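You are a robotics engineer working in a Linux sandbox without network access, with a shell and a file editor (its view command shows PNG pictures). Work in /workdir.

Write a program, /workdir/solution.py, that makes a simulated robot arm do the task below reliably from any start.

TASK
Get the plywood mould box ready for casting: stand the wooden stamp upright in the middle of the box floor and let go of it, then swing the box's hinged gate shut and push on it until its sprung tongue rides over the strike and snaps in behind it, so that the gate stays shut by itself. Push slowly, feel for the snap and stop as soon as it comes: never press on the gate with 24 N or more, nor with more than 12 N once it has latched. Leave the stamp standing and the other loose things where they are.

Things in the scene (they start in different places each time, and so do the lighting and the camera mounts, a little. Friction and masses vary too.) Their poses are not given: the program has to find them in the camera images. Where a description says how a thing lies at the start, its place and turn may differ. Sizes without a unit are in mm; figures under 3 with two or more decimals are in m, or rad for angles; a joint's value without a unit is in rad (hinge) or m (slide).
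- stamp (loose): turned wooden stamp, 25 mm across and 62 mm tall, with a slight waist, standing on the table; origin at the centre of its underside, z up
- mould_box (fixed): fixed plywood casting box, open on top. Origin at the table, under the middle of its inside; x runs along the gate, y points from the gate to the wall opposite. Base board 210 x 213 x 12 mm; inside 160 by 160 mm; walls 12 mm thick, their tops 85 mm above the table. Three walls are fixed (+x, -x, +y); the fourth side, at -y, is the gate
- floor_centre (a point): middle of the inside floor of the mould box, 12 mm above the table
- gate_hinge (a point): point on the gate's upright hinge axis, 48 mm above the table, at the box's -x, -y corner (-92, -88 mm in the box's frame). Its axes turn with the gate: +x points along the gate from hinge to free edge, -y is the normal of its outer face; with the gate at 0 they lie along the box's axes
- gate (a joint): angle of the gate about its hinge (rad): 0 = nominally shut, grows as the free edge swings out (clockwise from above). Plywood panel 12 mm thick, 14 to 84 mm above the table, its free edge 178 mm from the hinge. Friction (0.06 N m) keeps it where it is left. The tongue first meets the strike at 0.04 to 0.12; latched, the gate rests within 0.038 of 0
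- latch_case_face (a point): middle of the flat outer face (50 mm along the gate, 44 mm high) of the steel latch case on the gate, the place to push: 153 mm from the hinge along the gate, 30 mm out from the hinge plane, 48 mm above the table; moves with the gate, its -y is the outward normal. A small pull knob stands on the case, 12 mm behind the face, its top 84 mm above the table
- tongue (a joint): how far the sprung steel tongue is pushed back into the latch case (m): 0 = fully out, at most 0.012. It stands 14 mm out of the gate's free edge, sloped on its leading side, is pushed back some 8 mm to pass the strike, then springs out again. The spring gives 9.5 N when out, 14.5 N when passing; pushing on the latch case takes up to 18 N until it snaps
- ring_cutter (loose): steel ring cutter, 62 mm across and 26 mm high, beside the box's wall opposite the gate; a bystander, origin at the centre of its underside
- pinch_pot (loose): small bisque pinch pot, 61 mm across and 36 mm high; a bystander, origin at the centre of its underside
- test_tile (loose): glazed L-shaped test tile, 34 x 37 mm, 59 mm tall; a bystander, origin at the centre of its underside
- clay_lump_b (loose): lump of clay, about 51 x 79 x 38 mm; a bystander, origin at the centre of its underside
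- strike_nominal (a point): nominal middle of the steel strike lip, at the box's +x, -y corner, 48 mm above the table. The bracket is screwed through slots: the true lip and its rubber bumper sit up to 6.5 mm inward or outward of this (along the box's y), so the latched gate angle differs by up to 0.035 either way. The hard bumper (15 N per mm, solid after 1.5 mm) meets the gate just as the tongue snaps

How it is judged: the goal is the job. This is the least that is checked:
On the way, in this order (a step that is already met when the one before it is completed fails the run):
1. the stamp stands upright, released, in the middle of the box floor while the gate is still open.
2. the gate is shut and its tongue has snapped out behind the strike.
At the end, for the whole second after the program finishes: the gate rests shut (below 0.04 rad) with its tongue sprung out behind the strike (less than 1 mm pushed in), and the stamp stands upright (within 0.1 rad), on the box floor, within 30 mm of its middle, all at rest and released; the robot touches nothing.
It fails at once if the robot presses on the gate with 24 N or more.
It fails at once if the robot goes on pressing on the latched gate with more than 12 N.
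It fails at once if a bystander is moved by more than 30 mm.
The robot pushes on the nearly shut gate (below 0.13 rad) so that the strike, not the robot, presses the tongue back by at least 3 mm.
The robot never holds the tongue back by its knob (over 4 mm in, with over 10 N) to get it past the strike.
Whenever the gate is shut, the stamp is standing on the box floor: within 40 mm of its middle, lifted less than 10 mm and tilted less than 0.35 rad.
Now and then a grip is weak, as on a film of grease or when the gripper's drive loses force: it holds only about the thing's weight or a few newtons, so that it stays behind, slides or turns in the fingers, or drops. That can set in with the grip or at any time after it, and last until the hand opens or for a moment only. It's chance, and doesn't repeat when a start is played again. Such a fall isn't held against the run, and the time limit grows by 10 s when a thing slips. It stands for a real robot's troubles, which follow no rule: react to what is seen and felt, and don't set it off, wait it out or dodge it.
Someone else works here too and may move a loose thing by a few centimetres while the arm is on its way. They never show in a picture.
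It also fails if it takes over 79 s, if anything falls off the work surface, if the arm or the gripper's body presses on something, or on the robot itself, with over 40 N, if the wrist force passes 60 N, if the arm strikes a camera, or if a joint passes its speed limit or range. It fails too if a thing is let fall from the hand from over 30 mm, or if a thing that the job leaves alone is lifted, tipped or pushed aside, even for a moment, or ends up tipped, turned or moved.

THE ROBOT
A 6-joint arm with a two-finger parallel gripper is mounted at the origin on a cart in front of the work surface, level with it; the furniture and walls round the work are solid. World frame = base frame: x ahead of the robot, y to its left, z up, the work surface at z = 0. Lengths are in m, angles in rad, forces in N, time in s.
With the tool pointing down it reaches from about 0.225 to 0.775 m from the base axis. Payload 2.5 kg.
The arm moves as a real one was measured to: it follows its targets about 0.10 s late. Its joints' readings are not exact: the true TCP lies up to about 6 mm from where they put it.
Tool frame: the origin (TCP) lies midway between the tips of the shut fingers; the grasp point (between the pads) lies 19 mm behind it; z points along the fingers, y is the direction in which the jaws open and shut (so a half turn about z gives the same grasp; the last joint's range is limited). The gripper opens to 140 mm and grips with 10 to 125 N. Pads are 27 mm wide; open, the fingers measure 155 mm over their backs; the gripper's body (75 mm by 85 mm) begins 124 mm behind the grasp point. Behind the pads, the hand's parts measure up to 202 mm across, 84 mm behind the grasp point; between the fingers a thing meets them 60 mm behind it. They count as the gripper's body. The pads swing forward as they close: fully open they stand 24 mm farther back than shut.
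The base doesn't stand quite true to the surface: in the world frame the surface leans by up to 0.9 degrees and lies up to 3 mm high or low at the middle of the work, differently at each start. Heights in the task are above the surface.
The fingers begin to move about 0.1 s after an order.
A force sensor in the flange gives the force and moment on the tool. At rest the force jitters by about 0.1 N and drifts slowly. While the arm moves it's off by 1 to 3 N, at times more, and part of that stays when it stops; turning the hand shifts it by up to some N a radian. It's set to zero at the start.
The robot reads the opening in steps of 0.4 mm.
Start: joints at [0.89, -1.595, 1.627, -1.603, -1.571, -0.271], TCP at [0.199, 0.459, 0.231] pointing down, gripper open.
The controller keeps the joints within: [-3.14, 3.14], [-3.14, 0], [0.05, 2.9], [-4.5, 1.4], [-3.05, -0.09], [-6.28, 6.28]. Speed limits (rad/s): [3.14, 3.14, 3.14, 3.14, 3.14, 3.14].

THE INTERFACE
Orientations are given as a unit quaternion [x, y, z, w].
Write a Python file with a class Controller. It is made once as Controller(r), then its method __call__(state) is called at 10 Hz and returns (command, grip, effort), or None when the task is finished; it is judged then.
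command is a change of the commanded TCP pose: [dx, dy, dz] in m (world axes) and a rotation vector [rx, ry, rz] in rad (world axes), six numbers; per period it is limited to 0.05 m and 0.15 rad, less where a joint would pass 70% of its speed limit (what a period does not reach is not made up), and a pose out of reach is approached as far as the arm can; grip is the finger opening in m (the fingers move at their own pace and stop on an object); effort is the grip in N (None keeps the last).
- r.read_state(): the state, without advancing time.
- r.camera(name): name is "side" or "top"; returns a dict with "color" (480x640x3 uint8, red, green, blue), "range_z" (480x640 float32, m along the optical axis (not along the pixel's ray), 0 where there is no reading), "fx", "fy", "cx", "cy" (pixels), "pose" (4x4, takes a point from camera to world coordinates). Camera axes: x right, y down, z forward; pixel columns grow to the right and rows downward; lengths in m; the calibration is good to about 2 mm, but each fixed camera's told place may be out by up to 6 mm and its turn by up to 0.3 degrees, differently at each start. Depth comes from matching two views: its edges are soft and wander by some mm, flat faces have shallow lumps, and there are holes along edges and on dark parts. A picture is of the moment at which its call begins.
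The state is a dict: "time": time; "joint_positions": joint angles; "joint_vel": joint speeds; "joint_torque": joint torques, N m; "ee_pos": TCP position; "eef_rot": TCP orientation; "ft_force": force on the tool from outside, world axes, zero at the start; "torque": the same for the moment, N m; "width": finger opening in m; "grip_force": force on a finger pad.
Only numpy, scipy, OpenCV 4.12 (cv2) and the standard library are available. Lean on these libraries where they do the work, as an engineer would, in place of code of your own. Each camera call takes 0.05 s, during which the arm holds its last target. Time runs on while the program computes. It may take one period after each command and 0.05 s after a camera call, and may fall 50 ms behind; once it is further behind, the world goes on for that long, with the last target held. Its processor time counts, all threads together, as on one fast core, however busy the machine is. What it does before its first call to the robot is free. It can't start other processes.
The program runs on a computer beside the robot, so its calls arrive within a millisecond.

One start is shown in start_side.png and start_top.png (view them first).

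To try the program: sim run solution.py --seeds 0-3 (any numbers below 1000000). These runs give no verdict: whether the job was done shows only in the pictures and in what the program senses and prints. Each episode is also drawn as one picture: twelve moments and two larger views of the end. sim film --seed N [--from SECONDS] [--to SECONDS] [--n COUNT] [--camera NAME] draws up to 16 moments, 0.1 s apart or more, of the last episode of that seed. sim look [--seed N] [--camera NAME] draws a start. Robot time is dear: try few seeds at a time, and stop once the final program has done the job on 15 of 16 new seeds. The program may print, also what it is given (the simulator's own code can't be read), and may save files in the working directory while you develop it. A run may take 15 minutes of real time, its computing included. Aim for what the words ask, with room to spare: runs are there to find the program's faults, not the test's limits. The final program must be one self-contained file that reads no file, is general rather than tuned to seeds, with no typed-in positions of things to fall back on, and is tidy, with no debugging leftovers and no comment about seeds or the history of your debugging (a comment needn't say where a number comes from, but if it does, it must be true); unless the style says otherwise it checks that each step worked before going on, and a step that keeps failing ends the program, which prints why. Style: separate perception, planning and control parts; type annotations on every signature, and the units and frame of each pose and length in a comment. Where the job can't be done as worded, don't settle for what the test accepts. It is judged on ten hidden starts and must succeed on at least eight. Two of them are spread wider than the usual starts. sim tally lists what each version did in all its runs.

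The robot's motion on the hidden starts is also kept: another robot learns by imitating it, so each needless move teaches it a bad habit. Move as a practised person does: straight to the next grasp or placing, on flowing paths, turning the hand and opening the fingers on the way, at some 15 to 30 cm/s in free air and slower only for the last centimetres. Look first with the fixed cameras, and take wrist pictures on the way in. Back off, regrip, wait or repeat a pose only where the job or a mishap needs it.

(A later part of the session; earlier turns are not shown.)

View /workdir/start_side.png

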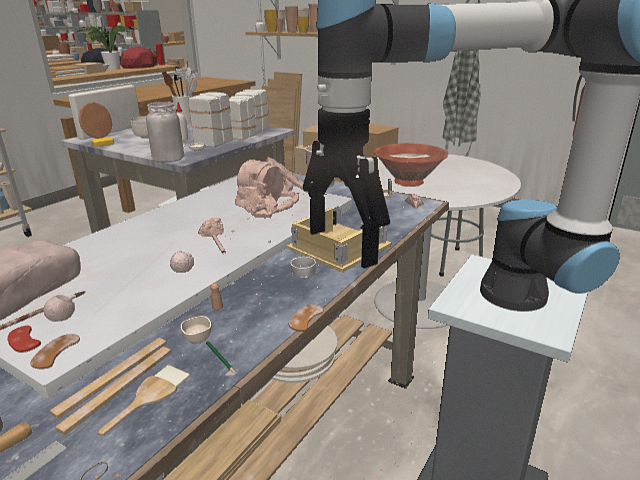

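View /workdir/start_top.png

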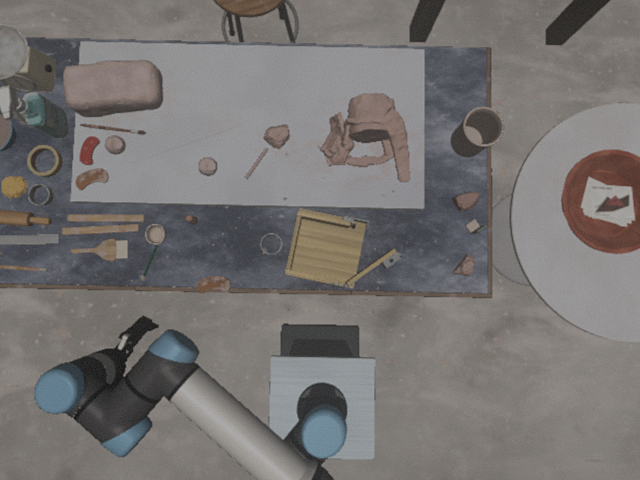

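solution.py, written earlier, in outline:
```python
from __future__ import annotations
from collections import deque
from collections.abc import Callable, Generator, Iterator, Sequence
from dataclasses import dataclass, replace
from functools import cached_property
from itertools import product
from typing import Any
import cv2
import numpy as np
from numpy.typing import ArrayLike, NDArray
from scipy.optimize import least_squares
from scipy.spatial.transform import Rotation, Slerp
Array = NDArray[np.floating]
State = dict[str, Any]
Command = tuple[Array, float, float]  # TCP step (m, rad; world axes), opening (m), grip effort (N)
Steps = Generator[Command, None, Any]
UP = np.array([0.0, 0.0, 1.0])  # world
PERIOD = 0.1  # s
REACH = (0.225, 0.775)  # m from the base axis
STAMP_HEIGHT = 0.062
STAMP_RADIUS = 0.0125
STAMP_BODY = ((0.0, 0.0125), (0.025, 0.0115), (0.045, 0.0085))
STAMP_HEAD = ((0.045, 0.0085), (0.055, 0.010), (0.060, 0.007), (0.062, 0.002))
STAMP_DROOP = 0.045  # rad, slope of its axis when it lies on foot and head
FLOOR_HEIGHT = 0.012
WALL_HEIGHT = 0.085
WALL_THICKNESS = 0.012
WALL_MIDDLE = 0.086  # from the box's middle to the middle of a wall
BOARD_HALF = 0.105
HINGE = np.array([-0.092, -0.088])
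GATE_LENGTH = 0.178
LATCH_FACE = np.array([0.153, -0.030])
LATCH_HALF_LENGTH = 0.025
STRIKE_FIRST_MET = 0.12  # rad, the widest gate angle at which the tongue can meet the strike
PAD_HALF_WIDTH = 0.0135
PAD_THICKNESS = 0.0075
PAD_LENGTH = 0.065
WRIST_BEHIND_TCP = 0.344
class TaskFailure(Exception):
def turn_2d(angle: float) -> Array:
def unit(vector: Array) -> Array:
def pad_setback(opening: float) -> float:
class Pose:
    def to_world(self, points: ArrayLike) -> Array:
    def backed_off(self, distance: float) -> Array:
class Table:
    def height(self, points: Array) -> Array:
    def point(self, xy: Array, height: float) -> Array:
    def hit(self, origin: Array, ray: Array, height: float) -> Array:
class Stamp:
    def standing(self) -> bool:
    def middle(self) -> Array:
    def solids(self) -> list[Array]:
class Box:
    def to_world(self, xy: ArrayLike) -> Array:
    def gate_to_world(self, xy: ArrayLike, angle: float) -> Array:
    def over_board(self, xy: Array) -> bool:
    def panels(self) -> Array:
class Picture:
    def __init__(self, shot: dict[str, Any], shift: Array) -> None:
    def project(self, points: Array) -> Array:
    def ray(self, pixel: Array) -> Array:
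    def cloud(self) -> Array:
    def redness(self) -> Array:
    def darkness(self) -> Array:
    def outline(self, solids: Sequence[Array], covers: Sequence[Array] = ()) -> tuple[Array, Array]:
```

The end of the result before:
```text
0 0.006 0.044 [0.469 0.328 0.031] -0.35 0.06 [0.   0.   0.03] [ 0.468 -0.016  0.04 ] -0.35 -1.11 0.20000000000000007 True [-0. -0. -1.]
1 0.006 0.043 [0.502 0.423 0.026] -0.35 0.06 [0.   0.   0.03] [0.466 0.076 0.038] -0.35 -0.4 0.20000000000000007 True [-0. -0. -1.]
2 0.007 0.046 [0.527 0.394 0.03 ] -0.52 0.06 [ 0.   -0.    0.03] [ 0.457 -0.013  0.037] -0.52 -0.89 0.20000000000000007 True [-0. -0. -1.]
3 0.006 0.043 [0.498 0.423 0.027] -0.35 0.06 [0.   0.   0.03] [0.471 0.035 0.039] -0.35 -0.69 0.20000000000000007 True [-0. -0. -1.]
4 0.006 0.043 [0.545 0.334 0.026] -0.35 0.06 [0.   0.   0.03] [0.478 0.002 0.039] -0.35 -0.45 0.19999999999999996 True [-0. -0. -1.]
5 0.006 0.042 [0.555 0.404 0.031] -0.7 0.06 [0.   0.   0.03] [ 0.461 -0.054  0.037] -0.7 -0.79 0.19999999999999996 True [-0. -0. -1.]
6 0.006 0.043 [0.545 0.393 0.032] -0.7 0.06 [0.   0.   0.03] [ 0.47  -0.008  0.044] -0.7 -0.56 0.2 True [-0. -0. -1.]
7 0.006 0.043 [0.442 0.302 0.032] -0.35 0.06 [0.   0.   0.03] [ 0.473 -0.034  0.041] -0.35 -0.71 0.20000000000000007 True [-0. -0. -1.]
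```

```bash
cd /workdir; sim run dev.py --seeds 0; cat > lg.py <<'E'
import pickle,sys,numpy as np
np.set_printoptions(precision=1,suppress=True,linewidth=200,floatmode='fixed')
d=pickle.load(open(sys.argv[1],'rb'));a,b=(float(x) for x in sys.argv[2:4]) if len(sys.argv)>2 else (0,99)
yaw=d['box'][1];n=np.array([-np.sin(yaw),np.cos(yaw),0]);c=np.append(d['box'][0],0);pp=None
for st,tg,op,nm,ct in d['log']:
    v=0 if pp is None else np.linalg.norm(st['ee_pos']-pp['ee_pos'])/max(st['time']-pp['time'],1e-3);pp=st
    if a<=st['time']<=b: print('%5.2f'%st['time'],st['ee_pos']*1e3,'v%3.0f'%(v*1e3),'n %.2f tg %.2f'%((st['ee_pos']-c)@n*1e3,(tg-c)@n*1e3),'F',st['ft_force'],'Fn %.1f'%(-st['ft_force']@n),'w %.1f/%.0f g %.1f'%(st['width']*1e3,op*1e3,st['grip_force']),nm[:32],'%.0f'%(ct*1e3) if ct>.02 else '')
E
python3 lg.py $(ls -t data/r_*|head -1); ls pics
```

```text
seed 0: ran (20.35 s, 0.2 s of it while the program computed)
  peaks (forces smoothed over 0.04 s; joint_speed as a share of its limit): {'wrist_N': 30.79, 'joint_speed': 0.2}
  printed:
    The stamp stands in the box and the gate is latched.
    data/r_0.3996.pkl stamp off centre [-2.4 -3.5] gate 0.86 yaw -0.25
seed 0 drawn, picture: /workdir/pics/film_9_0.png
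1 run
 0.24 [199.2 458.6 231.2] v  0 n 392.23 tg 391.43 F [ 0.0 -0.0  0.0] Fn 0.0 w 139.9/133 g 0.0 _move_stamp/_reach_for_stamp/ste 57
 0.40 [200.2 458.2 230.9] v  7 n 392.05 tg 389.05 F [-0.7  0.3  0.5] Fn -0.1 w 139.9/127 g 0.0 _move_stamp/_reach_for_stamp/ste 
 0.50 [205.3 455.8 229.3] v 58 n 391.04 tg 385.08 F [-1.2  0.6  0.5] Fn -0.2 w 133.4/120 g 0.0 _move_stamp/_reach_for_stamp/ste 
 0.60 [217.2 450.2 225.3] v138 n 388.58 tg 380.32 F [-1.9  0.4  0.4] Fn 0.1 w 126.6/114 g 0.0 _move_stamp/_reach_for_stamp/ste 
 0.70 [235.5 441.4 219.2] v212 n 384.73 tg 375.56 F [-1.9  0.5  0.2] Fn 0.0 w 120.2/107 g 0.0 _move_stamp/_reach_for_stamp/ste 
 0.80 [257.1 431.1 211.9] v250 n 380.11 tg 370.79 F [-1.2  0.6 -0.5] Fn -0.3 w 113.8/101 g 0.0 _move_stamp/_reach_for_stamp/ste 
 0.90 [279.2 420.4 204.5] v256 n 375.35 tg 366.03 F [-1.1 -0.2 -0.2] Fn 0.4 w 107.4/94 g 0.0 _move_stamp/_reach_for_stamp/ste 
 1.00 [301.3 409.8 197.2] v257 n 370.61 tg 361.27 F [-0.6  0.5 -0.7] Fn -0.4 w 100.5/88 g 0.0 _move_stamp/_reach_for_stamp/ste 
 1.10 [323.4 399.1 189.7] v256 n 365.82 tg 356.51 F [-0.6  0.4 -0.3] Fn -0.2 w 94.1/81 g 0.0 _move_stamp/_reach_for_stamp/ste 
 1.20 [345.5 388.4 182.3] v256 n 361.04 tg 351.74 F [ 0.1  1.2 -0.5] Fn -1.2 w 87.7/74 g 0.0 _move_stamp/_reach_for_stamp/ste 
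 1.30 [367.6 377.7 175.0] v256 n 356.28 tg 346.98 F [-1.9  0.2 -0.2] Fn 0.2 w 80.9/68 g 0.0 _move_stamp/_reach_for_stamp/ste 21
 1.45 [392.0 365.9 166.8] v189 n 350.93 tg 342.43 F [-2.3  0.2  0.5] Fn 0.4 w 74.5/61 g 0.0 _move_stamp/_reach_for_stamp/ste 
 1.55 [411.8 356.5 160.1] v230 n 346.80 tg 338.54 F [-1.1  1.1  0.2] Fn -0.8 w 68.0/60 g 0.0 _move_stamp/_reach_for_stamp/ste 
 1.65 [432.2 346.6 151.7] v241 n 342.38 tg 335.87 F [-0.2  1.1  0.8] Fn -1.0 w 61.2/60 g 0.0 _move_stamp/_reach_for_stamp/ste 
 1.75 [449.3 338.3 141.5] v216 n 338.62 tg 334.53 F [-0.3  0.8 -0.1] Fn -0.7 w 60.1/60 g 0.0 _move_stamp/_reach_for_stamp/ste 
 1.85 [460.9 332.6 128.2] v186 n 336.05 tg 334.12 F [ 0.5 -0.1  0.3] Fn 0.0 w 60.1/60 g 0.0 _move_stamp/_reach_for_stamp/fol 
 2.00 [467.6 329.4 110.6] v127 n 334.58 tg 334.06 F [-0.7  0.1  1.6] Fn 0.1 w 60.1/60 g 0.0 _move_stamp/_reach_for_stamp/fol 
 2.10 [469.0 328.6  96.0] v147 n 334.23 tg 334.06 F [-0.8  0.1  0.5] Fn 0.1 w 60.1/60 g 0.0 _move_stamp/_reach_for_stamp/fol 
 2.20 [469.3 328.4  82.2] v138 n 334.04 tg 334.06 F [-1.5  0.1 -0.0] Fn 0.3 w 60.1/60 g 0.0 _move_stamp/_reach_for_stamp/fol 
 2.30 [469.3 328.4  71.3] v109 n 334.04 tg 334.06 F [-0.8  0.9  0.4] Fn -0.7 w 60.1/60 g 0.0 _move_stamp/_reach_for_stamp/fol 
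 2.40 [469.4 328.4  61.9] v 94 n 334.09 tg 334.06 F [-0.6  0.3 -0.2] Fn -0.2 w 60.1/60 g 0.0 _move_stamp/_reach_for_stamp/fol 
 2.50 [469.4 328.4  52.7] v 92 n 334.09 tg 334.06 F [-0.9  0.0 -0.0] Fn 0.2 w 60.1/60 g 0.0 _move_stamp/_reach_for_stamp/fol 
 2.60 [469.3 328.4  44.0] v 88 n 334.07 tg 334.06 F [-0.8 -0.2 -0.1] Fn 0.4 w 60.1/60 g 0.0 _move_stamp/_reach_for_stamp/fol 
 2.70 [469.2 328.3  36.8] v 71 n 334.00 tg 334.06 F [-0.8  0.5 -0.6] Fn -0.3 w 60.1/60 g 0.0 _move_stamp/_reach_for_stamp/fol 
 2.80 [469.2 328.3  32.6] v 42 n 333.99 tg 334.06 F [-0.3  0.1 -0.5] Fn -0.0 w 60.1/0 g 0.0 _move_stamp/set_fingers/step 
 2.90 [469.2 328.3  31.0] v 16 n 334.00 tg 334.06 F [-0.4 -0.0  0.1] Fn 0.1 w 60.1/0 g 0.0 _move_stamp/set_fingers/step 
 3.00 [469.3 328.4  30.8] v  2 n 334.05 tg 334.06 F [-0.5 -0.1  0.2] Fn 0.2 w 37.8/0 g 0.0 _move_stamp/set_fingers/step 
 3.10 [469.3 328.4  30.9] v  1 n 334.13 tg 334.06 F [-1.2  0.5  1.8] Fn -0.2 w 20.0/0 g 21.5 _move_stamp/set_fingers/step 
 3.20 [469.3 328.4  30.9] v  0 n 334.12 tg 334.06 F [-1.3  0.1  1.7] Fn 0.2 w 20.0/0 g 21.5 _move_stamp/follow/step 
 3.30 [469.2 328.3  31.5] v  7 n 334.01 tg 333.95 F [-0.5  0.1 -0.8] Fn 0.0 w 20.0/0 g 21.3 _move_stamp/follow/step 
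 3.40 [469.1 328.3  35.5] v 39 n 333.88 tg 332.26 F [-1.1 -0.0 -1.1] Fn 0.3 w 20.0/0 g 21.3 _move_stamp/follow/step 
 3.50 [469.1 327.7  44.8] v 93 n 333.41 tg 325.92 F [-0.2  0.8 -2.0] Fn -0.8 w 20.0/0 g 21.3 _move_stamp/follow/step 
 3.60 [469.3 325.1  58.4] v139 n 330.87 tg 312.50 F [-1.2  0.8 -2.0] Fn -0.4 w 20.0/0 g 21.3 _move_stamp/follow/step 
 3.70 [469.4 317.4  72.5] v161 n 323.46 tg 292.66 F [-0.6  0.9 -0.2] Fn -0.7 w 20.0/0 g 21.3 _move_stamp/follow/step 
 3.80 [469.4 302.8  84.0] v185 n 309.37 tg 269.48 F [-0.2  0.9  0.2] Fn -0.8 w 20.0/0 g 21.3 _move_stamp/follow/step 
 3.90 [469.3 282.4  92.9] v223 n 289.58 tg 245.49 F [-0.4  0.5 -1.3] Fn -0.4 w 20.0/0 g 21.3 _move_stamp/follow/step 
 4.00 [469.3 258.8 100.4] v248 n 266.68 tg 221.50 F [-1.5  1.5 -0.8] Fn -1.0 w 20.0/0 g 21.3 _move_stamp/follow/step 
 4.10 [469.1 234.1 107.4] v256 n 242.81 tg 197.50 F [-0.3 -0.1 -0.5] Fn 0.2 w 20.0/0 g 21.3 _move_stamp/follow/step 
 4.20 [469.0 209.4 114.3] v257 n 218.84 tg 173.45 F [ 0.1 -0.1  0.3] Fn 0.1 w 20.0/0 g 21.3 _move_stamp/follow/step 
 4.30 [468.9 184.6 121.2] v257 n 194.83 tg 149.27 F [-0.2  0.3 -0.3] Fn -0.2 w 20.0/0 g 21.3 _move_stamp/follow/step 
 4.40 [468.8 159.8 127.6] v257 n 170.77 tg 124.86 F [-1.4  1.0 -0.4] Fn -0.7 w 20.0/0 g 21.3 _move_stamp/follow/step 
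 4.50 [468.7 134.8 133.0] v255 n 146.57 tg 100.20 F [-0.5  0.6 -0.9] Fn -0.5 w 20.0/0 g 21.3 _move_stamp/follow/step 
 4.60 [468.6 109.6 136.9] v255 n 122.14 tg 75.40 F [ 0.0  1.2 -0.3] Fn -1.1 w 20.0/0 g 21.3 _move_stamp/follow/step 
 4.70 [468.4  84.2 139.3] v256 n 97.48 tg 51.42 F [-0.9 -0.2  0.0] Fn 0.5 w 20.0/0 g 21.3 _move_stamp/follow/step 
 4.80 [468.3  58.8 140.4] v254 n 72.92 tg 30.32 F [-0.9  0.2 -0.8] Fn 0.1 w 20.0/0 g 21.3 _move_stamp/follow/step 
 4.90 [468.1  34.8 139.9] v241 n 49.57 tg 14.48 F [-0.1 -0.3  0.1] Fn 0.3 w 20.0/0 g 21.3 _move_stamp/follow/step 
 5.00 [468.1  14.0 136.8] v210 n 29.41 tg 5.09 F [-0.1 -0.4  0.1] Fn 0.4 w 20.0/0 g 21.3 _move_stamp/follow/step 
 5.10 [468.0  -1.5 129.2] v172 n 14.44 tg 1.06 F [-1.5 -0.0 -0.4] Fn 0.4 w 20.0/0 g 21.3 _move_stamp/follow/step 
 5.20 [467.9 -10.8 116.8] v155 n 5.46 tg 0.05 F [-0.5 -1.0 -0.3] Fn 1.1 w 20.0/0 g 21.3 _move_stamp/follow/step 
 5.30 [467.8 -14.9 100.8] v166 n 1.40 tg 0.00 F [ 0.1 -0.4 -0.5] Fn 0.3 w 20.0/0 g 21.3 _move_stamp/follow/step 
 5.40 [467.6 -16.1  84.5] v163 n 0.20 tg 0.00 F [-1.2  0.6 -1.4] Fn -0.2 w 20.0/0 g 21.3 _move_stamp/follow/step 
 5.50 [467.4 -16.3  71.4] v131 n 0.02 tg 0.00 F [-1.2 -0.2 -0.7] Fn 0.5 w 20.0/0 g 21.3 _move_stamp/follow/step 
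 5.60 [467.4 -16.3  62.3] v 91 n -0.01 tg 0.00 F [-1.0  0.3 -0.1] Fn -0.1 w 20.0/0 g 21.3 _move_stamp/follow/step 
 5.70 [467.5 -16.3  55.7] v 66 n 0.02 tg 0.00 F [-0.7 -0.0 -0.1] Fn 0.2 w 20.0/0 g 21.3 _move_stamp/follow/step 
 5.80 [467.5 -16.3  50.5] v 52 n 0.00 tg 0.00 F [-0.6  0.3 -0.2] Fn -0.1 w 20.0/0 g 21.3 _move_stamp/follow/step 
 5.90 [467.5 -16.3  46.7] v 39 n -0.00 tg 0.00 F [-0.6 -0.5  0.2] Fn 0.6 w 20.0/0 g 21.3 _move_stamp/follow/step 
 6.00 [467.5 -16.3  44.0] v 26 n 0.01 tg 0.00 F [-0.1  0.5  0.2] Fn -0.5 w 20.0/0 g 21.3 _move_stamp/follow/step 
 6.10 [467.5 -16.3  42.3] v 18 n 0.01 tg 0.00 F [-0.6  0.8 -0.1] Fn -0.6 w 20.0/0 g 21.3 _move_stamp/follow/step 
 6.20 [467.6 -16.3  40.8] v 15 n 0.01 tg 0.00 F [-0.4  0.2  0.1] Fn -0.1 w 20.0/0 g 21.3 _move_stamp/follow/step 
 6.30 [467.8 -16.4  39.8] v 10 n -0.02 tg -0.02 F [-8.9  2.5 24.5] Fn -0.2 w 20.0/0 g 24.2 _move_stamp/jump 
 6.40 [468.0 -16.4  39.8] v  2 n 0.00 tg -0.02 F [-10.0   3.0  23.3] Fn -0.4 w 20.0/60 g 24.6 _move_stamp/set_fingers/step 
 6.50 [467.8 -16.3  40.0] v  4 n 0.04 tg -0.02 F [-5.2  1.8  8.5] Fn -0.4 w 20.0/60 g 22.7 _move_stamp/set_fingers/step 
 6.60 [467.9 -16.4  39.9] v  2 n -0.01 tg -0.02 F [-0.7  0.2  0.2] Fn -0.0 w 42.3/60 g 0.0 _move_stamp/set_fingers/step 
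 6.70 [467.9 -16.4  39.8] v  1 n -0.02 tg -0.02 F [-0.6  0.4  0.1] Fn -0.2 w 59.7/60 g 0.0 _move_stamp/follow/step 
 6.80 [467.7 -16.4  40.5] v  7 n -0.03 tg -0.02 F [-1.0  0.3 -0.3] Fn -0.0 w 60.1/60 g 0.0 _move_stamp/follow/step 
 6.90 [467.6 -16.3  44.3] v 38 n -0.01 tg -0.02 F [-1.0  0.0  0.1] Fn 0.2 w 60.1/60 g 0.0 _move_stamp/follow/step 
 7.00 [467.6 -16.3  53.5] v 92 n -0.01 tg -0.02 F [-0.7  0.3 -1.3] Fn -0.2 w 60.1/60 g 0.0 _move_stamp/follow/step 
 7.10 [467.8 -16.4  68.4] v149 n -0.02 tg -4.06 F [-0.4  0.6 -0.6] Fn -0.5 w 60.1/54 g 0.0 _check_stamp_on_way_to_gate/foll 
 7.20 [467.5 -17.4  86.5] v182 n -1.07 tg -16.19 F [-0.6  0.8 -0.4] Fn -0.6 w 60.1/48 g 0.0 _check_stamp_on_way_to_gate/foll 
 7.30 [465.0 -22.5 102.8] v172 n -6.67 tg -36.41 F [ 0.1  0.8 -0.3] Fn -0.8 w 54.1/42 g 0.0 _check_stamp_on_way_to_gate/foll 
 7.40 [458.9 -34.5 113.1] v169 n -19.78 tg -60.68 F [0.4 1.5 1.6] Fn -1.6 w 48.0/36 g 0.0 _check_stamp_on_way_to_gate/foll 
 7.50 [449.5 -52.8 117.0] v210 n -39.91 tg -84.94 F [1.1 1.0 0.7] Fn -1.2 w 42.0/30 g 0.0 _check_stamp_on_way_to_gate/foll 
 7.60 [438.3 -74.3 117.3] v243 n -63.54 tg -109.20 F [ 1.8  0.4 -0.8] Fn -0.8 w 35.9/24 g 0.0 _check_stamp_on_way_to_gate/foll 
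 7.70 [426.8 -96.4 117.2] v248 n -87.74 tg -133.47 F [ 2.2  0.3 -1.1] Fn -0.9 w 29.9/18 g 0.0 _check_stamp_on_way_to_gate/foll 
 7.80 [ 415.4 -118.5  117.0] v249 n -112.01 tg -157.73 F [ 3.5 -0.0 -0.0] Fn -0.9 w 24.2/12 g 0.0 _check_stamp_on_way_to_gate/foll 
 7.90 [ 404.0 -140.6  116.9] v249 n -136.25 tg -181.99 F [3.9 0.0 0.7] Fn -1.0 w 18.1/6 g 0.0 _check_stamp_on_way_to_gate/foll 
 8.00 [ 392.6 -162.7  116.7] v249 n -160.51 tg -206.26 F [ 3.5 -2.0 -0.1] Fn 1.0 w 12.1/0 g 0.0 _check_stamp_on_way_to_gate/foll 
 8.10 [ 381.1 -184.7  116.5] v249 n -184.74 tg -226.48 F [ 5.2 -2.2  0.4] Fn 0.8 w 6.0/0 g 0.0 _shut_gate/follow/step 41
 8.25 [ 368.9 -208.1  115.6] v176 n -210.47 tg -238.61 F [ 6.3 -2.7  0.3] Fn 1.1 w 0.0/0 g 0.0 _shut_gate/follow/step 
 8.35 [ 361.2 -223.2  111.4] v174 n -226.97 tg -242.65 F [ 4.8 -5.2  1.2] Fn 3.8 w 0.0/0 g 0.0 _shut_gate/follow/step 
 8.45 [ 356.1 -233.3  101.8] v148 n -238.01 tg -242.64 F [ 4.8 -4.7  1.3] Fn 3.4 w 0.0/0 g 0.0 _shut_gate/follow/step 
 8.55 [ 354.1 -237.1   87.1] v153 n -242.20 tg -242.50 F [ 5.8 -5.0  0.4] Fn 3.4 w 0.0/0 g 0.0 _shut_gate/follow/step 
 8.65 [ 353.8 -237.5   70.2] v169 n -242.69 tg -241.95 F [ 5.8 -5.9 -0.6] Fn 4.3 w 0.0/0 g 0.0 _shut_gate/follow/step 
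 8.75 [ 354.5 -237.4   54.6] v156 n -242.38 tg -240.82 F [ 6.5 -4.0 -0.0] Fn 2.2 w 0.0/0 g 0.0 _shut_gate/follow/step 
 8.85 [ 356.7 -237.2   42.7] v121 n -241.65 tg -239.11 F [ 4.9 -3.8 -0.9] Fn 2.5 w 0.0/0 g 0.0 _shut_gate/follow/step 
 8.95 [ 360.8 -237.0   35.7] v 81 n -240.45 tg -236.94 F [ 3.9 -4.7 -0.7] Fn 3.5 w 0.0/0 g 0.0 _shut_gate/follow/step 
 9.05 [ 366.6 -236.8   32.8] v 65 n -238.75 tg -234.04 F [ 4.3 -4.4 -0.2] Fn 3.1 w 0.0/0 g 0.0 _shut_gate/follow/step 
 9.15 [ 373.4 -236.2   32.1] v 69 n -236.52 tg -229.73 F [ 5.2 -3.4  0.1] Fn 2.0 w 0.0/0 g 0.0 _shut_gate/follow/step 
 9.25 [ 381.5 -235.1   32.1] v 81 n -233.41 tg -223.55 F [ 4.5 -3.3  0.1] Fn 2.1 w 0.0/0 g 0.0 _shut_gate/follow/step 
 9.35 [ 391.3 -233.1   32.0] v100 n -229.00 tg -215.59 F [ 5.7 -3.6 -0.0] Fn 2.0 w 0.0/0 g 0.0 _shut_gate/follow/step 
 9.45 [ 403.4 -229.7   32.1] v127 n -222.62 tg -206.33 F [ 3.6 -3.1  0.5] Fn 2.1 w 0.0/0 g 0.3 _shut_gate/follow/step 
 9.55 [ 416.7 -224.8   32.1] v141 n -214.61 tg -196.06 F [ 3.2 -2.6 -0.7] Fn 1.7 w 0.0/0 g 0.3 _shut_gate/follow/step 
 9.65 [ 429.9 -218.6   32.1] v146 n -205.28 tg -185.05 F [ 3.3 -3.3  0.2] Fn 2.3 w 0.0/0 g 0.3 _shut_gate/follow/step 
 9.75 [ 442.5 -211.2   32.1] v146 n -194.95 tg -174.61 F [ 1.8 -2.6 -0.2] Fn 2.0 w 0.0/0 g 0.3 _shut_gate/follow/step 
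 9.85 [ 454.0 -203.1   32.2] v141 n -184.16 tg -166.03 F [ 1.4 -1.4  0.4] Fn 1.0 w 0.0/0 g 0.2 _shut_gate/follow/step 
 9.95 [ 463.7 -195.1   32.2] v125 n -174.05 tg -160.23 F [ 0.7 -0.5 -0.5] Fn 0.3 w 0.0/0 g 0.2 _shut_gate/follow/step 
10.05 [ 470.8 -188.5   32.3] v 97 n -165.88 tg -157.00 F [ 0.4  0.5 -0.2] Fn -0.5 w 0.0/0 g 0.2 _shut_gate/follow/step 
10.15 [ 475.2 -183.9   32.3] v 64 n -160.32 tg -155.32 F [ 0.3  0.3 -0.4] Fn -0.3 w 0.0/0 g 0.1 _shut_gate/follow/step 
10.25 [ 477.7 -181.3   32.3] v 36 n -157.11 tg -154.33 F [-0.7 -0.4  0.1] Fn 0.6 w 0.0/0 g 0.2 _shut_gate/follow/step 
10.35 [ 479.0 -179.8   32.3] v 19 n -155.39 tg -153.30 F [-0.3 -1.1 -0.2] Fn 1.1 w 0.0/0 g 0.2 _shut_gate/follow/step 
10.45 [ 479.7 -178.9   32.3] v 12 n -154.28 tg -152.23 F [-0.4 -0.4 -0.5] Fn 0.5 w 0.0/0 g 0.2 _shut_gate/follow/step 
10.55 [ 480.4 -178.0   32.3] v 11 n -153.25 tg -151.13 F [-0.3 -0.7 -0.0] Fn 0.7 w 0.0/0 g 0.2 _shut_gate/follow/step 
10.65 [ 481.2 -177.1   32.3] v 12 n -152.18 tg -150.03 F [-0.1 -1.0  0.2] Fn 1.0 w 0.0/0 g 0.2 _shut_gate/follow/step 
10.75 [ 481.9 -176.1   32.3] v 12 n -151.08 tg -148.94 F [-0.8 -1.0  0.1] Fn 1.1 w 0.0/0 g 0.2 _shut_gate/follow/step 
10.85 [ 482.6 -175.2   32.3] v 12 n -149.97 tg -147.84 F [-0.7 -0.9 -0.3] Fn 1.0 w 0.0/0 g 0.2 _shut_gate/follow/step 
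10.95 [ 483.4 -174.2   32.4] v 12 n -148.89 tg -146.73 F [-0.3 -0.9 -0.4] Fn 0.9 w 0.0/0 g 0.2 _shut_gate/follow/step 
11.05 [ 484.1 -173.3   32.3] v 12 n -147.78 tg -145.62 F [-0.3 -0.7 -0.3] Fn 0.7 w 0.0/0 g 0.2 _shut_gate/follow/step 
11.15 [ 484.8 -172.3   32.4] v 12 n -146.68 tg -144.50 F [-1.1 -0.8 -0.6] Fn 1.1 w 0.0/0 g 0.2 _shut_gate/follow/step 
11.25 [ 485.5 -171.3   32.3] v 12 n -145.56 tg -143.38 F [-0.9 -0.8 -0.3] Fn 1.0 w 0.0/0 g 0.2 _shut_gate/follow/step 
11.35 [ 486.2 -170.4   32.4] v 12 n -144.45 tg -142.26 F [-1.3 -0.7 -0.4] Fn 1.0 w 0.0/0 g 0.2 _shut_gate/follow/step 
11.45 [ 486.8 -169.4   32.4] v 12 n -143.34 tg -141.15 F [-1.0 -0.8 -0.7] Fn 1.1 w 0.0/0 g 0.2 _shut_gate/follow/step 
11.55 [ 487.5 -168.4   32.4] v 12 n -142.21 tg -140.02 F [-0.8 -0.5 -0.2] Fn 0.6 w 0.0/0 g 0.2 _shut_gate/follow/step 
11.65 [ 488.2 -167.5   32.4] v 12 n -141.10 tg -138.90 F [-0.9 -0.6  0.3] Fn 0.8 w 0.0/0 g 0.2 _shut_gate/follow/step 
11.75 [ 488.9 -166.5   32.4] v 12 n -139.97 tg -137.76 F [-0.8 -1.3 -0.1] Fn 1.5 w 0.0/0 g 0.2 _shut_gate/follow/step 
11.85 [ 489.5 -165.5   32.4] v 12 n -138.85 tg -136.62 F [-1.2 -1.0 -0.1] Fn 1.3 w 0.0/0 g 0.2 _shut_gate/follow/step 
11.95 [ 490.2 -164.5   32.4] v 12 n -137.70 tg -135.49 F [-0.4 -0.9 -0.5] Fn 1.0 w 0.0/0 g 0.2 _shut_gate/follow/step 
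12.05 [ 490.8 -163.4   32.4] v 12 n -136.57 tg -134.35 F [-1.4 -0.7 -0.7] Fn 1.0 w 0.0/0 g 0.2 _shut_gate/follow/step 
12.15 [ 491.5 -162.4   32.4] v 12 n -135.43 tg -133.21 F [-0.8 -0.8 -0.3] Fn 1.0 w 0.0/0 g 0.2 _shut_gate/follow/step 
12.25 [ 491.9 -161.8   32.4] v  8 n -134.68 tg -133.01 F [-3.8 -4.5 -0.2] Fn 5.3 w 0.0/0 g 2.6 _shut_gate/jump 
12.35 [ 492.1 -161.5   32.5] v  4 n -134.34 tg -132.81 F [-5.6 -7.4 -0.2] Fn 8.6 w -0.0/0 g 4.3 _shut_gate/jump 
12.45 [ 492.2 -161.4   32.5] v  1 n -134.24 tg -132.61 F [-6.3 -8.8 -0.3] Fn 10.1 w -0.0/0 g 4.9 _shut_gate/jump 
12.55 [ 492.2 -161.3   32.5] v  1 n -134.18 tg -132.41 F [-6.2 -9.8 -0.4] Fn 11.0 w -0.0/0 g 5.4 _shut_gate/jump 
12.65 [ 492.2 -161.2   32.5] v  1 n -134.06 tg -132.21 F [ -6.1 -10.2  -0.7] Fn 11.4 w -0.0/0 g 5.6 _shut_gate/jump 
12.75 [ 492.3 -161.1   32.5] v  1 n -133.98 tg -132.01 F [ -6.5 -11.3  -0.9] Fn 12.5 w -0.0/0 g 6.1 _shut_gate/jump 
12.85 [ 492.3 -161.1   32.5] v  1 n -133.92 tg -131.81 F [ -6.5 -12.2  -1.3] Fn 13.5 w -0.0/0 g 6.6 _shut_gate/jump 
12.95 [ 492.4 -160.9   32.5] v  2 n -133.74 tg -131.61 F [ -6.3 -12.7  -1.6] Fn 13.8 w 0.0/0 g 6.7 _shut_gate/jump 
13.05 [ 492.4 -160.8   32.5] v  2 n -133.59 tg -131.41 F [ -5.8 -13.0  -1.7] Fn 14.0 w 0.0/0 g 6.7 _shut_gate/jump 
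13.15 [ 492.5 -160.6   32.5] v  2 n -133.40 tg -131.21 F [ -4.9 -12.7  -2.0] Fn 13.5 w 0.0/0 g 6.6 _shut_gate/jump 
13.25 [ 492.6 -160.4   32.5] v  2 n -133.20 tg -131.01 F [ -5.0 -12.9  -2.2] Fn 13.8 w 0.0/0 g 6.7 _shut_gate/jump 
13.35 [ 492.7 -160.2   32.5] v  2 n -133.01 tg -130.81 F [ -4.8 -13.4  -2.4] Fn 14.1 w 0.0/0 g 6.8 _shut_gate/jump 
13.45 [ 492.7 -160.1   32.6] v  2 n -132.83 tg -130.61 F [ -4.8 -13.4  -2.6] Fn 14.2 w 0.0/0 g 6.9 _shut_gate/jump 
13.55 [ 492.8 -159.9   32.6] v  2 n -132.66 tg -130.41 F [ -4.5 -13.7  -3.1] Fn 14.4 w 0.0/0 g 7.0 _shut_gate/jump 
13.65 [ 492.9 -159.8   32.6] v  2 n -132.47 tg -130.21 F [ -4.2 -14.1  -3.5] Fn 14.7 w 0.0/0 g 7.1 _shut_gate/jump 
13.75 [ 493.0 -159.6   32.6] v  2 n -132.31 tg -130.01 F [ -3.9 -14.6  -3.6] Fn 15.1 w 0.0/0 g 7.2 _shut_gate/jump 
13.85 [ 493.0 -159.4   32.6] v  2 n -132.13 tg -129.81 F [ -3.5 -14.8  -3.9] Fn 15.2 w 0.0/0 g 7.3 _shut_gate/jump 
13.95 [ 493.1 -159.3   32.6] v  2 n -131.95 tg -129.61 F [ -3.5 -14.6  -4.0] Fn 15.0 w 0.0/0 g 7.2 _shut_gate/jump 
14.05 [ 493.2 -159.1   32.6] v  2 n -131.77 tg -129.41 F [ -3.0 -14.5  -4.3] Fn 14.8 w 0.0/0 g 7.2 _shut_gate/jump 
14.15 [ 493.2 -158.9   32.6] v  2 n -131.60 tg -129.21 F [ -2.6 -14.6  -4.5] Fn 14.8 w 0.0/0 g 7.3 _shut_gate/jump 
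14.25 [ 493.3 -158.8   32.6] v  2 n -131.41 tg -129.01 F [ -2.3 -15.2  -4.6] Fn 15.3 w 0.0/0 g 7.4 _shut_gate/jump 
14.35 [ 493.4 -158.6   32.6] v  2 n -131.22 tg -128.81 F [ -1.9 -15.6  -5.0] Fn 15.6 w 0.0/0 g 7.5 _shut_gate/jump 
14.45 [ 493.5 -158.4   32.6] v  2 n -131.04 tg -128.61 F [ -1.8 -16.0  -5.3] Fn 15.9 w 0.0/0 g 7.6 _shut_gate/jump 
14.55 [ 493.5 -158.3   32.6] v  2 n -130.87 tg -128.41 F [ -1.5 -16.2  -5.5] Fn 16.1 w 0.0/0 g 7.7 _shut_gate/jump 
14.65 [ 493.6 -158.1   32.6] v  2 n -130.69 tg -128.21 F [ -1.2 -16.6  -6.0] Fn 16.4 w 0.0/0 g 7.8 _shut_gate/jump 
14.75 [ 493.7 -157.9   32.6] v  2 n -130.51 tg -128.01 F [ -1.0 -16.9  -6.2] Fn 16.6 w 0.0/0 g 7.9 _shut_gate/jump 
14.85 [ 493.7 -157.8   32.6] v  2 n -130.34 tg -127.81 F [ -0.6 -17.2  -6.4] Fn 16.8 w 0.0/0 g 8.0 _shut_gate/jump 
14.95 [ 493.8 -157.6   32.6] v  2 n -130.14 tg -127.61 F [ -0.4 -17.3  -6.8] Fn 16.8 w 0.0/0 g 8.1 _shut_gate/jump 
15.05 [ 493.9 -157.4   32.6] v  2 n -129.98 tg -127.41 F [ -0.0 -17.7  -6.7] Fn 17.1 w 0.0/0 g 8.2 _shut_gate/jump 
15.15 [ 493.9 -157.3   32.6] v  2 n -129.79 tg -127.21 F [ -0.3 -17.7  -7.1] Fn 17.2 w 0.0/0 g 8.2 _shut_gate/jump 
15.25 [ 494.0 -157.1   32.6] v  2 n -129.61 tg -127.01 F [  0.4 -17.9  -7.1] Fn 17.2 w 0.0/0 g 8.3 _shut_gate/jump 
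15.35 [ 494.1 -156.9   32.7] v  2 n -129.44 tg -126.81 F [  0.7 -18.5  -7.4] Fn 17.7 w 0.0/0 g 8.4 _shut_gate/jump 
15.45 [ 494.2 -156.8   32.7] v  2 n -129.27 tg -126.61 F [  1.0 -18.3  -7.6] Fn 17.5 w 0.0/0 g 8.5 _shut_gate/jump 
15.55 [ 494.2 -156.6   32.7] v  2 n -129.09 tg -126.41 F [  1.0 -19.0  -8.1] Fn 18.2 w 0.0/0 g 8.6 _shut_gate/jump 
15.65 [ 494.3 -156.4   32.7] v  2 n -128.91 tg -126.21 F [  1.7 -19.1  -8.2] Fn 18.1 w -0.0/0 g 8.6 _shut_gate/jump 
15.75 [ 494.4 -156.3   32.7] v  2 n -128.74 tg -126.01 F [  1.9 -19.1  -8.4] Fn 18.0 w -0.0/0 g 8.7 _shut_gate/jump 
15.85 [ 494.4 -156.1   32.7] v  2 n -128.57 tg -125.81 F [  1.8 -19.0  -8.4] Fn 18.0 w -0.0/0 g 8.8 _shut_gate/jump 
15.95 [ 494.5 -156.0   32.7] v  2 n -128.41 tg -125.61 F [  1.9 -19.1  -8.6] Fn 18.0 w -0.0/0 g 8.8 _shut_gate/jump 
16.05 [ 494.5 -155.8   32.7] v  2 n -128.23 tg -125.41 F [  1.8 -20.0  -9.0] Fn 18.9 w -0.0/0 g 9.1 _shut_gate/jump 
16.15 [ 494.6 -155.6   32.7] v  2 n -128.04 tg -125.21 F [  2.3 -20.2  -9.3] Fn 19.0 w -0.0/0 g 9.3 _shut_gate/jump 
16.25 [ 494.7 -155.5   32.7] v  2 n -127.86 tg -125.01 F [  2.6 -20.4  -9.3] Fn 19.0 w -0.0/0 g 9.3 _shut_gate/jump 
16.35 [ 494.8 -155.3   32.7] v  2 n -127.68 tg -124.81 F [  2.6 -20.4  -9.3] Fn 19.1 w -0.0/0 g 9.4 _shut_gate/jump 
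16.45 [ 494.8 -155.1   32.7] v  2 n -127.49 tg -124.61 F [  2.9 -20.6  -9.7] Fn 19.2 w -0.0/0 g 9.4 _shut_gate/jump 
16.55 [ 494.9 -154.9   32.7] v  2 n -127.29 tg -124.41 F [  3.1 -20.5  -9.8] Fn 19.0 w -0.0/0 g 9.4 _shut_gate/jump 
16.65 [ 495.0 -154.8   32.7] v  2 n -127.12 tg -124.21 F [  3.4 -20.8  -9.9] Fn 19.2 w -0.0/0 g 9.5 _shut_gate/jump 
16.75 [ 495.0 -154.6   32.7] v  2 n -126.95 tg -124.01 F [  3.4 -20.7 -10.1] Fn 19.2 w -0.0/0 g 9.5 _shut_gate/jump 
16.85 [ 495.1 -154.4   32.7] v  2 n -126.79 tg -123.81 F [  3.8 -21.0 -10.3] Fn 19.3 w -0.0/0 g 9.6 _shut_gate/jump 
16.95 [ 495.2 -154.3   32.7] v  2 n -126.61 tg -123.61 F [  4.0 -22.2 -10.6] Fn 20.4 w -0.0/0 g 10.0 _shut_gate/jump 
17.05 [ 495.2 -154.1   32.7] v  2 n -126.43 tg -123.41 F [  4.3 -22.3 -10.7] Fn 20.5 w -0.0/0 g 10.0 _shut_gate/jump 
17.15 [ 495.3 -153.9   32.7] v  2 n -126.24 tg -123.21 F [  4.2 -22.4 -10.9] Fn 20.6 w -0.0/0 g 10.0 _shut_gate/jump 
17.25 [ 495.4 -153.8   32.8] v  2 n -126.05 tg -123.01 F [  4.3 -22.2 -11.1] Fn 20.5 w -0.0/0 g 10.0 _shut_gate/jump 
17.35 [ 495.4 -153.6   32.8] v  2 n -125.86 tg -122.81 F [  4.9 -22.6 -11.3] Fn 20.6 w -0.0/0 g 10.1 _shut_gate/jump 
17.45 [ 495.5 -153.4   32.8] v  2 n -125.70 tg -123.31 F [  5.0 -22.8 -11.4] Fn 20.8 w -0.0/0 g 10.1 _shut_gate/jump 
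17.55 [ 495.5 -153.4   32.8] v  0 n -125.68 tg -123.81 F [  5.3 -22.3 -11.6] Fn 20.3 w -0.0/0 g 9.8 _shut_gate/jump 
17.65 [ 495.4 -153.5   32.8] v  1 n -125.80 tg -124.31 F [  4.5 -19.7  -9.8] Fn 18.0 w -0.0/0 g 8.6 _shut_gate/jump 
17.75 [ 495.3 -153.7   32.8] v  2 n -125.96 tg -124.81 F [  4.3 -16.8  -8.3] Fn 15.1 w -0.0/0 g 7.3 _shut_gate/jump 
17.85 [ 495.2 -153.8   32.8] v  2 n -126.11 tg -125.31 F [  3.5 -13.6  -6.4] Fn 12.2 w -0.0/0 g 6.0 _shut_gate/jump 
17.95 [ 495.1 -153.9   32.8] v  2 n -126.29 tg -125.81 F [  2.6 -10.6  -3.8] Fn 9.6 w -0.0/0 g 4.7 _shut_gate/jump 
18.05 [ 495.0 -154.1   32.8] v  2 n -126.49 tg -126.31 F [ 2.2 -8.5 -2.3] Fn 7.7 w -0.0/0 g 3.7 _shut_gate/jump 
18.15 [ 494.8 -154.4   32.8] v  3 n -126.77 tg -126.81 F [ 1.8 -6.5 -1.1] Fn 5.8 w -0.0/0 g 2.8 _shut_gate/jump 
18.25 [ 494.7 -154.7   32.7] v  3 n -127.10 tg -127.64 F [ 0.9 -5.5 -0.6] Fn 5.1 w -0.0/0 g 2.3 _shut_gate/follow/step 
18.35 [ 494.3 -155.0   32.9] v  5 n -127.54 tg -130.14 F [ 0.0 -4.5 -2.7] Fn 4.4 w -0.0/0 g 2.0 _shut_gate/follow/step 
18.45 [ 493.7 -155.8   34.3] v 18 n -128.50 tg -134.31 F [-2.0 -1.6 -2.0] Fn 2.1 w -0.0/0 g 1.0 _shut_gate/follow/step 
18.55 [ 493.1 -158.2   38.4] v 47 n -130.89 tg -139.31 F [-1.6  0.9 -0.4] Fn -0.5 w -0.0/0 g 0.0 _shut_gate/follow/step 
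18.65 [ 492.1 -162.1   44.6] v 75 n -134.97 tg -143.47 F [-1.5  1.0 -1.3] Fn -0.6 w 0.0/0 g 0.0 _shut_gate/follow/step 
18.75 [ 491.0 -166.7   51.7] v 85 n -139.67 tg -145.97 F [-1.2  0.2 -0.1] Fn 0.2 w 0.0/0 g 0.0 _shut_gate/follow/step 
18.85 [ 490.1 -170.5   57.5] v 70 n -143.54 tg -146.81 F [-1.4  0.5 -0.4] Fn -0.1 w 0.0/0 g 0.0 _shut_gate/follow/step 
18.95 [ 489.6 -172.7   61.0] v 42 n -145.85 tg -146.81 F [-1.1  0.4 -0.6] Fn -0.1 w -0.0/0 g 0.0  
film_9_0.png
```

View /workdir/pics/film_9_0.png

```bash
cd /workdir; cat > t3.py <<'E'
import pickle,sys,numpy as np
from solution import *
np.set_printoptions(precision=2,suppress=True,linewidth=200)
d=pickle.load(open('data/r_0.3996.pkl','rb'))
for n,st,c in d['shots']:
    pic=Picture(c,d['shifts'][n]);hand=Pose(st['ee_pos'],Rotation.from_quat(st['eef_rot']))
    print(n,round(st['time'],2),[(np.cross(r,np.cross(p-pic.origin,r))*1e3) for p,r in sight_pads(pic,hand,st['width'])])
L={round(l[0]['time'],2):l[0] for l in d['log']}
a=L[12.15]
for t in(12.55,13.25,15.05,17.45):
    b=L[t];print(t,(b['joint_positions']-a['joint_positions'])*1e3,b['joint_torque']-a['joint_torque'],(Rotation.from_quat(b['eef_rot'])*Rotation.from_quat(a['eef_rot']).inv()).as_rotvec()*1e3,b['torque']-a['torque'])
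ims=[]
for n,st,c in d['shots'][-2:]:
    sl=np.s_[190:290,300:400] if n=='top' else np.s_[170:270,280:380]
    ims.append(cv2.resize(cv2.convertScaleAbs(c['color'][sl][...,::-1],alpha=1.4),None,fx=8,fy=8,interpolation=cv2.INTER_CUBIC))
n,st,c=d['shots'][4];ims.append(cv2.resize(c['color'][100:400,200:500,::-1],(800,800)))
cv2.imwrite('a.png',np.hstack(ims))
E
python3 t3.py
```

View /workdir/a.png

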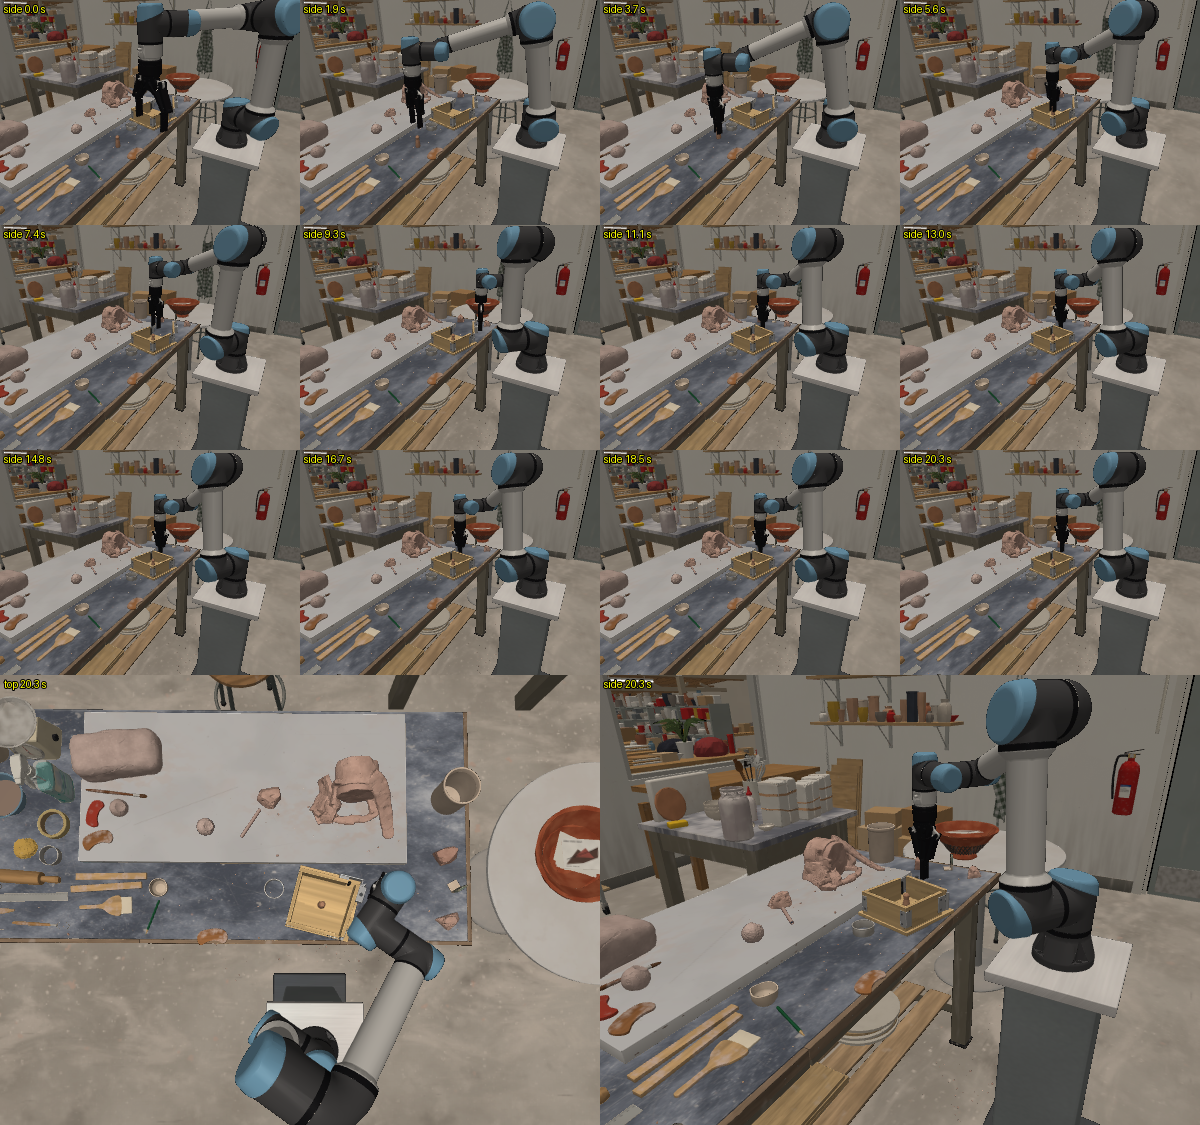

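```text
top 0.0 [array([-0.5 , -0.47, -0.11])]
side 0.05 [array([ 0.01,  0.71, -1.25]), array([ 0.62, -0.51,  1.33])]
side 1.3 [array([-0.91, -0.02, -1.17]), array([ 0.03, -0.84,  1.34])]
side 1.85 [array([-1.32, -0.31, -1.32]), array([-0.38, -1.03,  1.07])]
top 8.1 []
top 18.95 [array([ 8.21,  4.56, -0.2 ]), array([-2.26,  6.8 , -1.33])]
side 18.95 [array([5.25, 1.98, 1.71]), array([1.31, 0.18, 1.15])]
12.55 [ 4.46  1.13 -1.42  0.05 -2.64 -8.83] [ 5.37 -0.18  0.33  0.36  3.22 -0.  ] [-2.34  1.26 13.3 ] [-2.9   1.5  -0.01]
13.25 [ 6.85  1.04 -1.3  -0.54 -3.26 -6.2 ] [ 6.67 -0.81  0.95  0.96  3.86  0.05] [-3.16  1.13 13.05] [-3.85  1.14 -0.04]
15.05 [13.44  0.86 -1.02 -1.93 -3.52  0.67] [ 8.12 -2.33  2.37  2.54  4.2  -0.03] [-4.09  0.16 12.76] [-5.31 -0.38 -0.07]
17.45 [22.28  0.64 -0.68 -3.47 -4.08  9.86] [ 9.88 -3.91  3.98  4.28  4.75 -0.11] [-5.33 -0.79 12.41] [-6.93 -1.99 -0.09]
```

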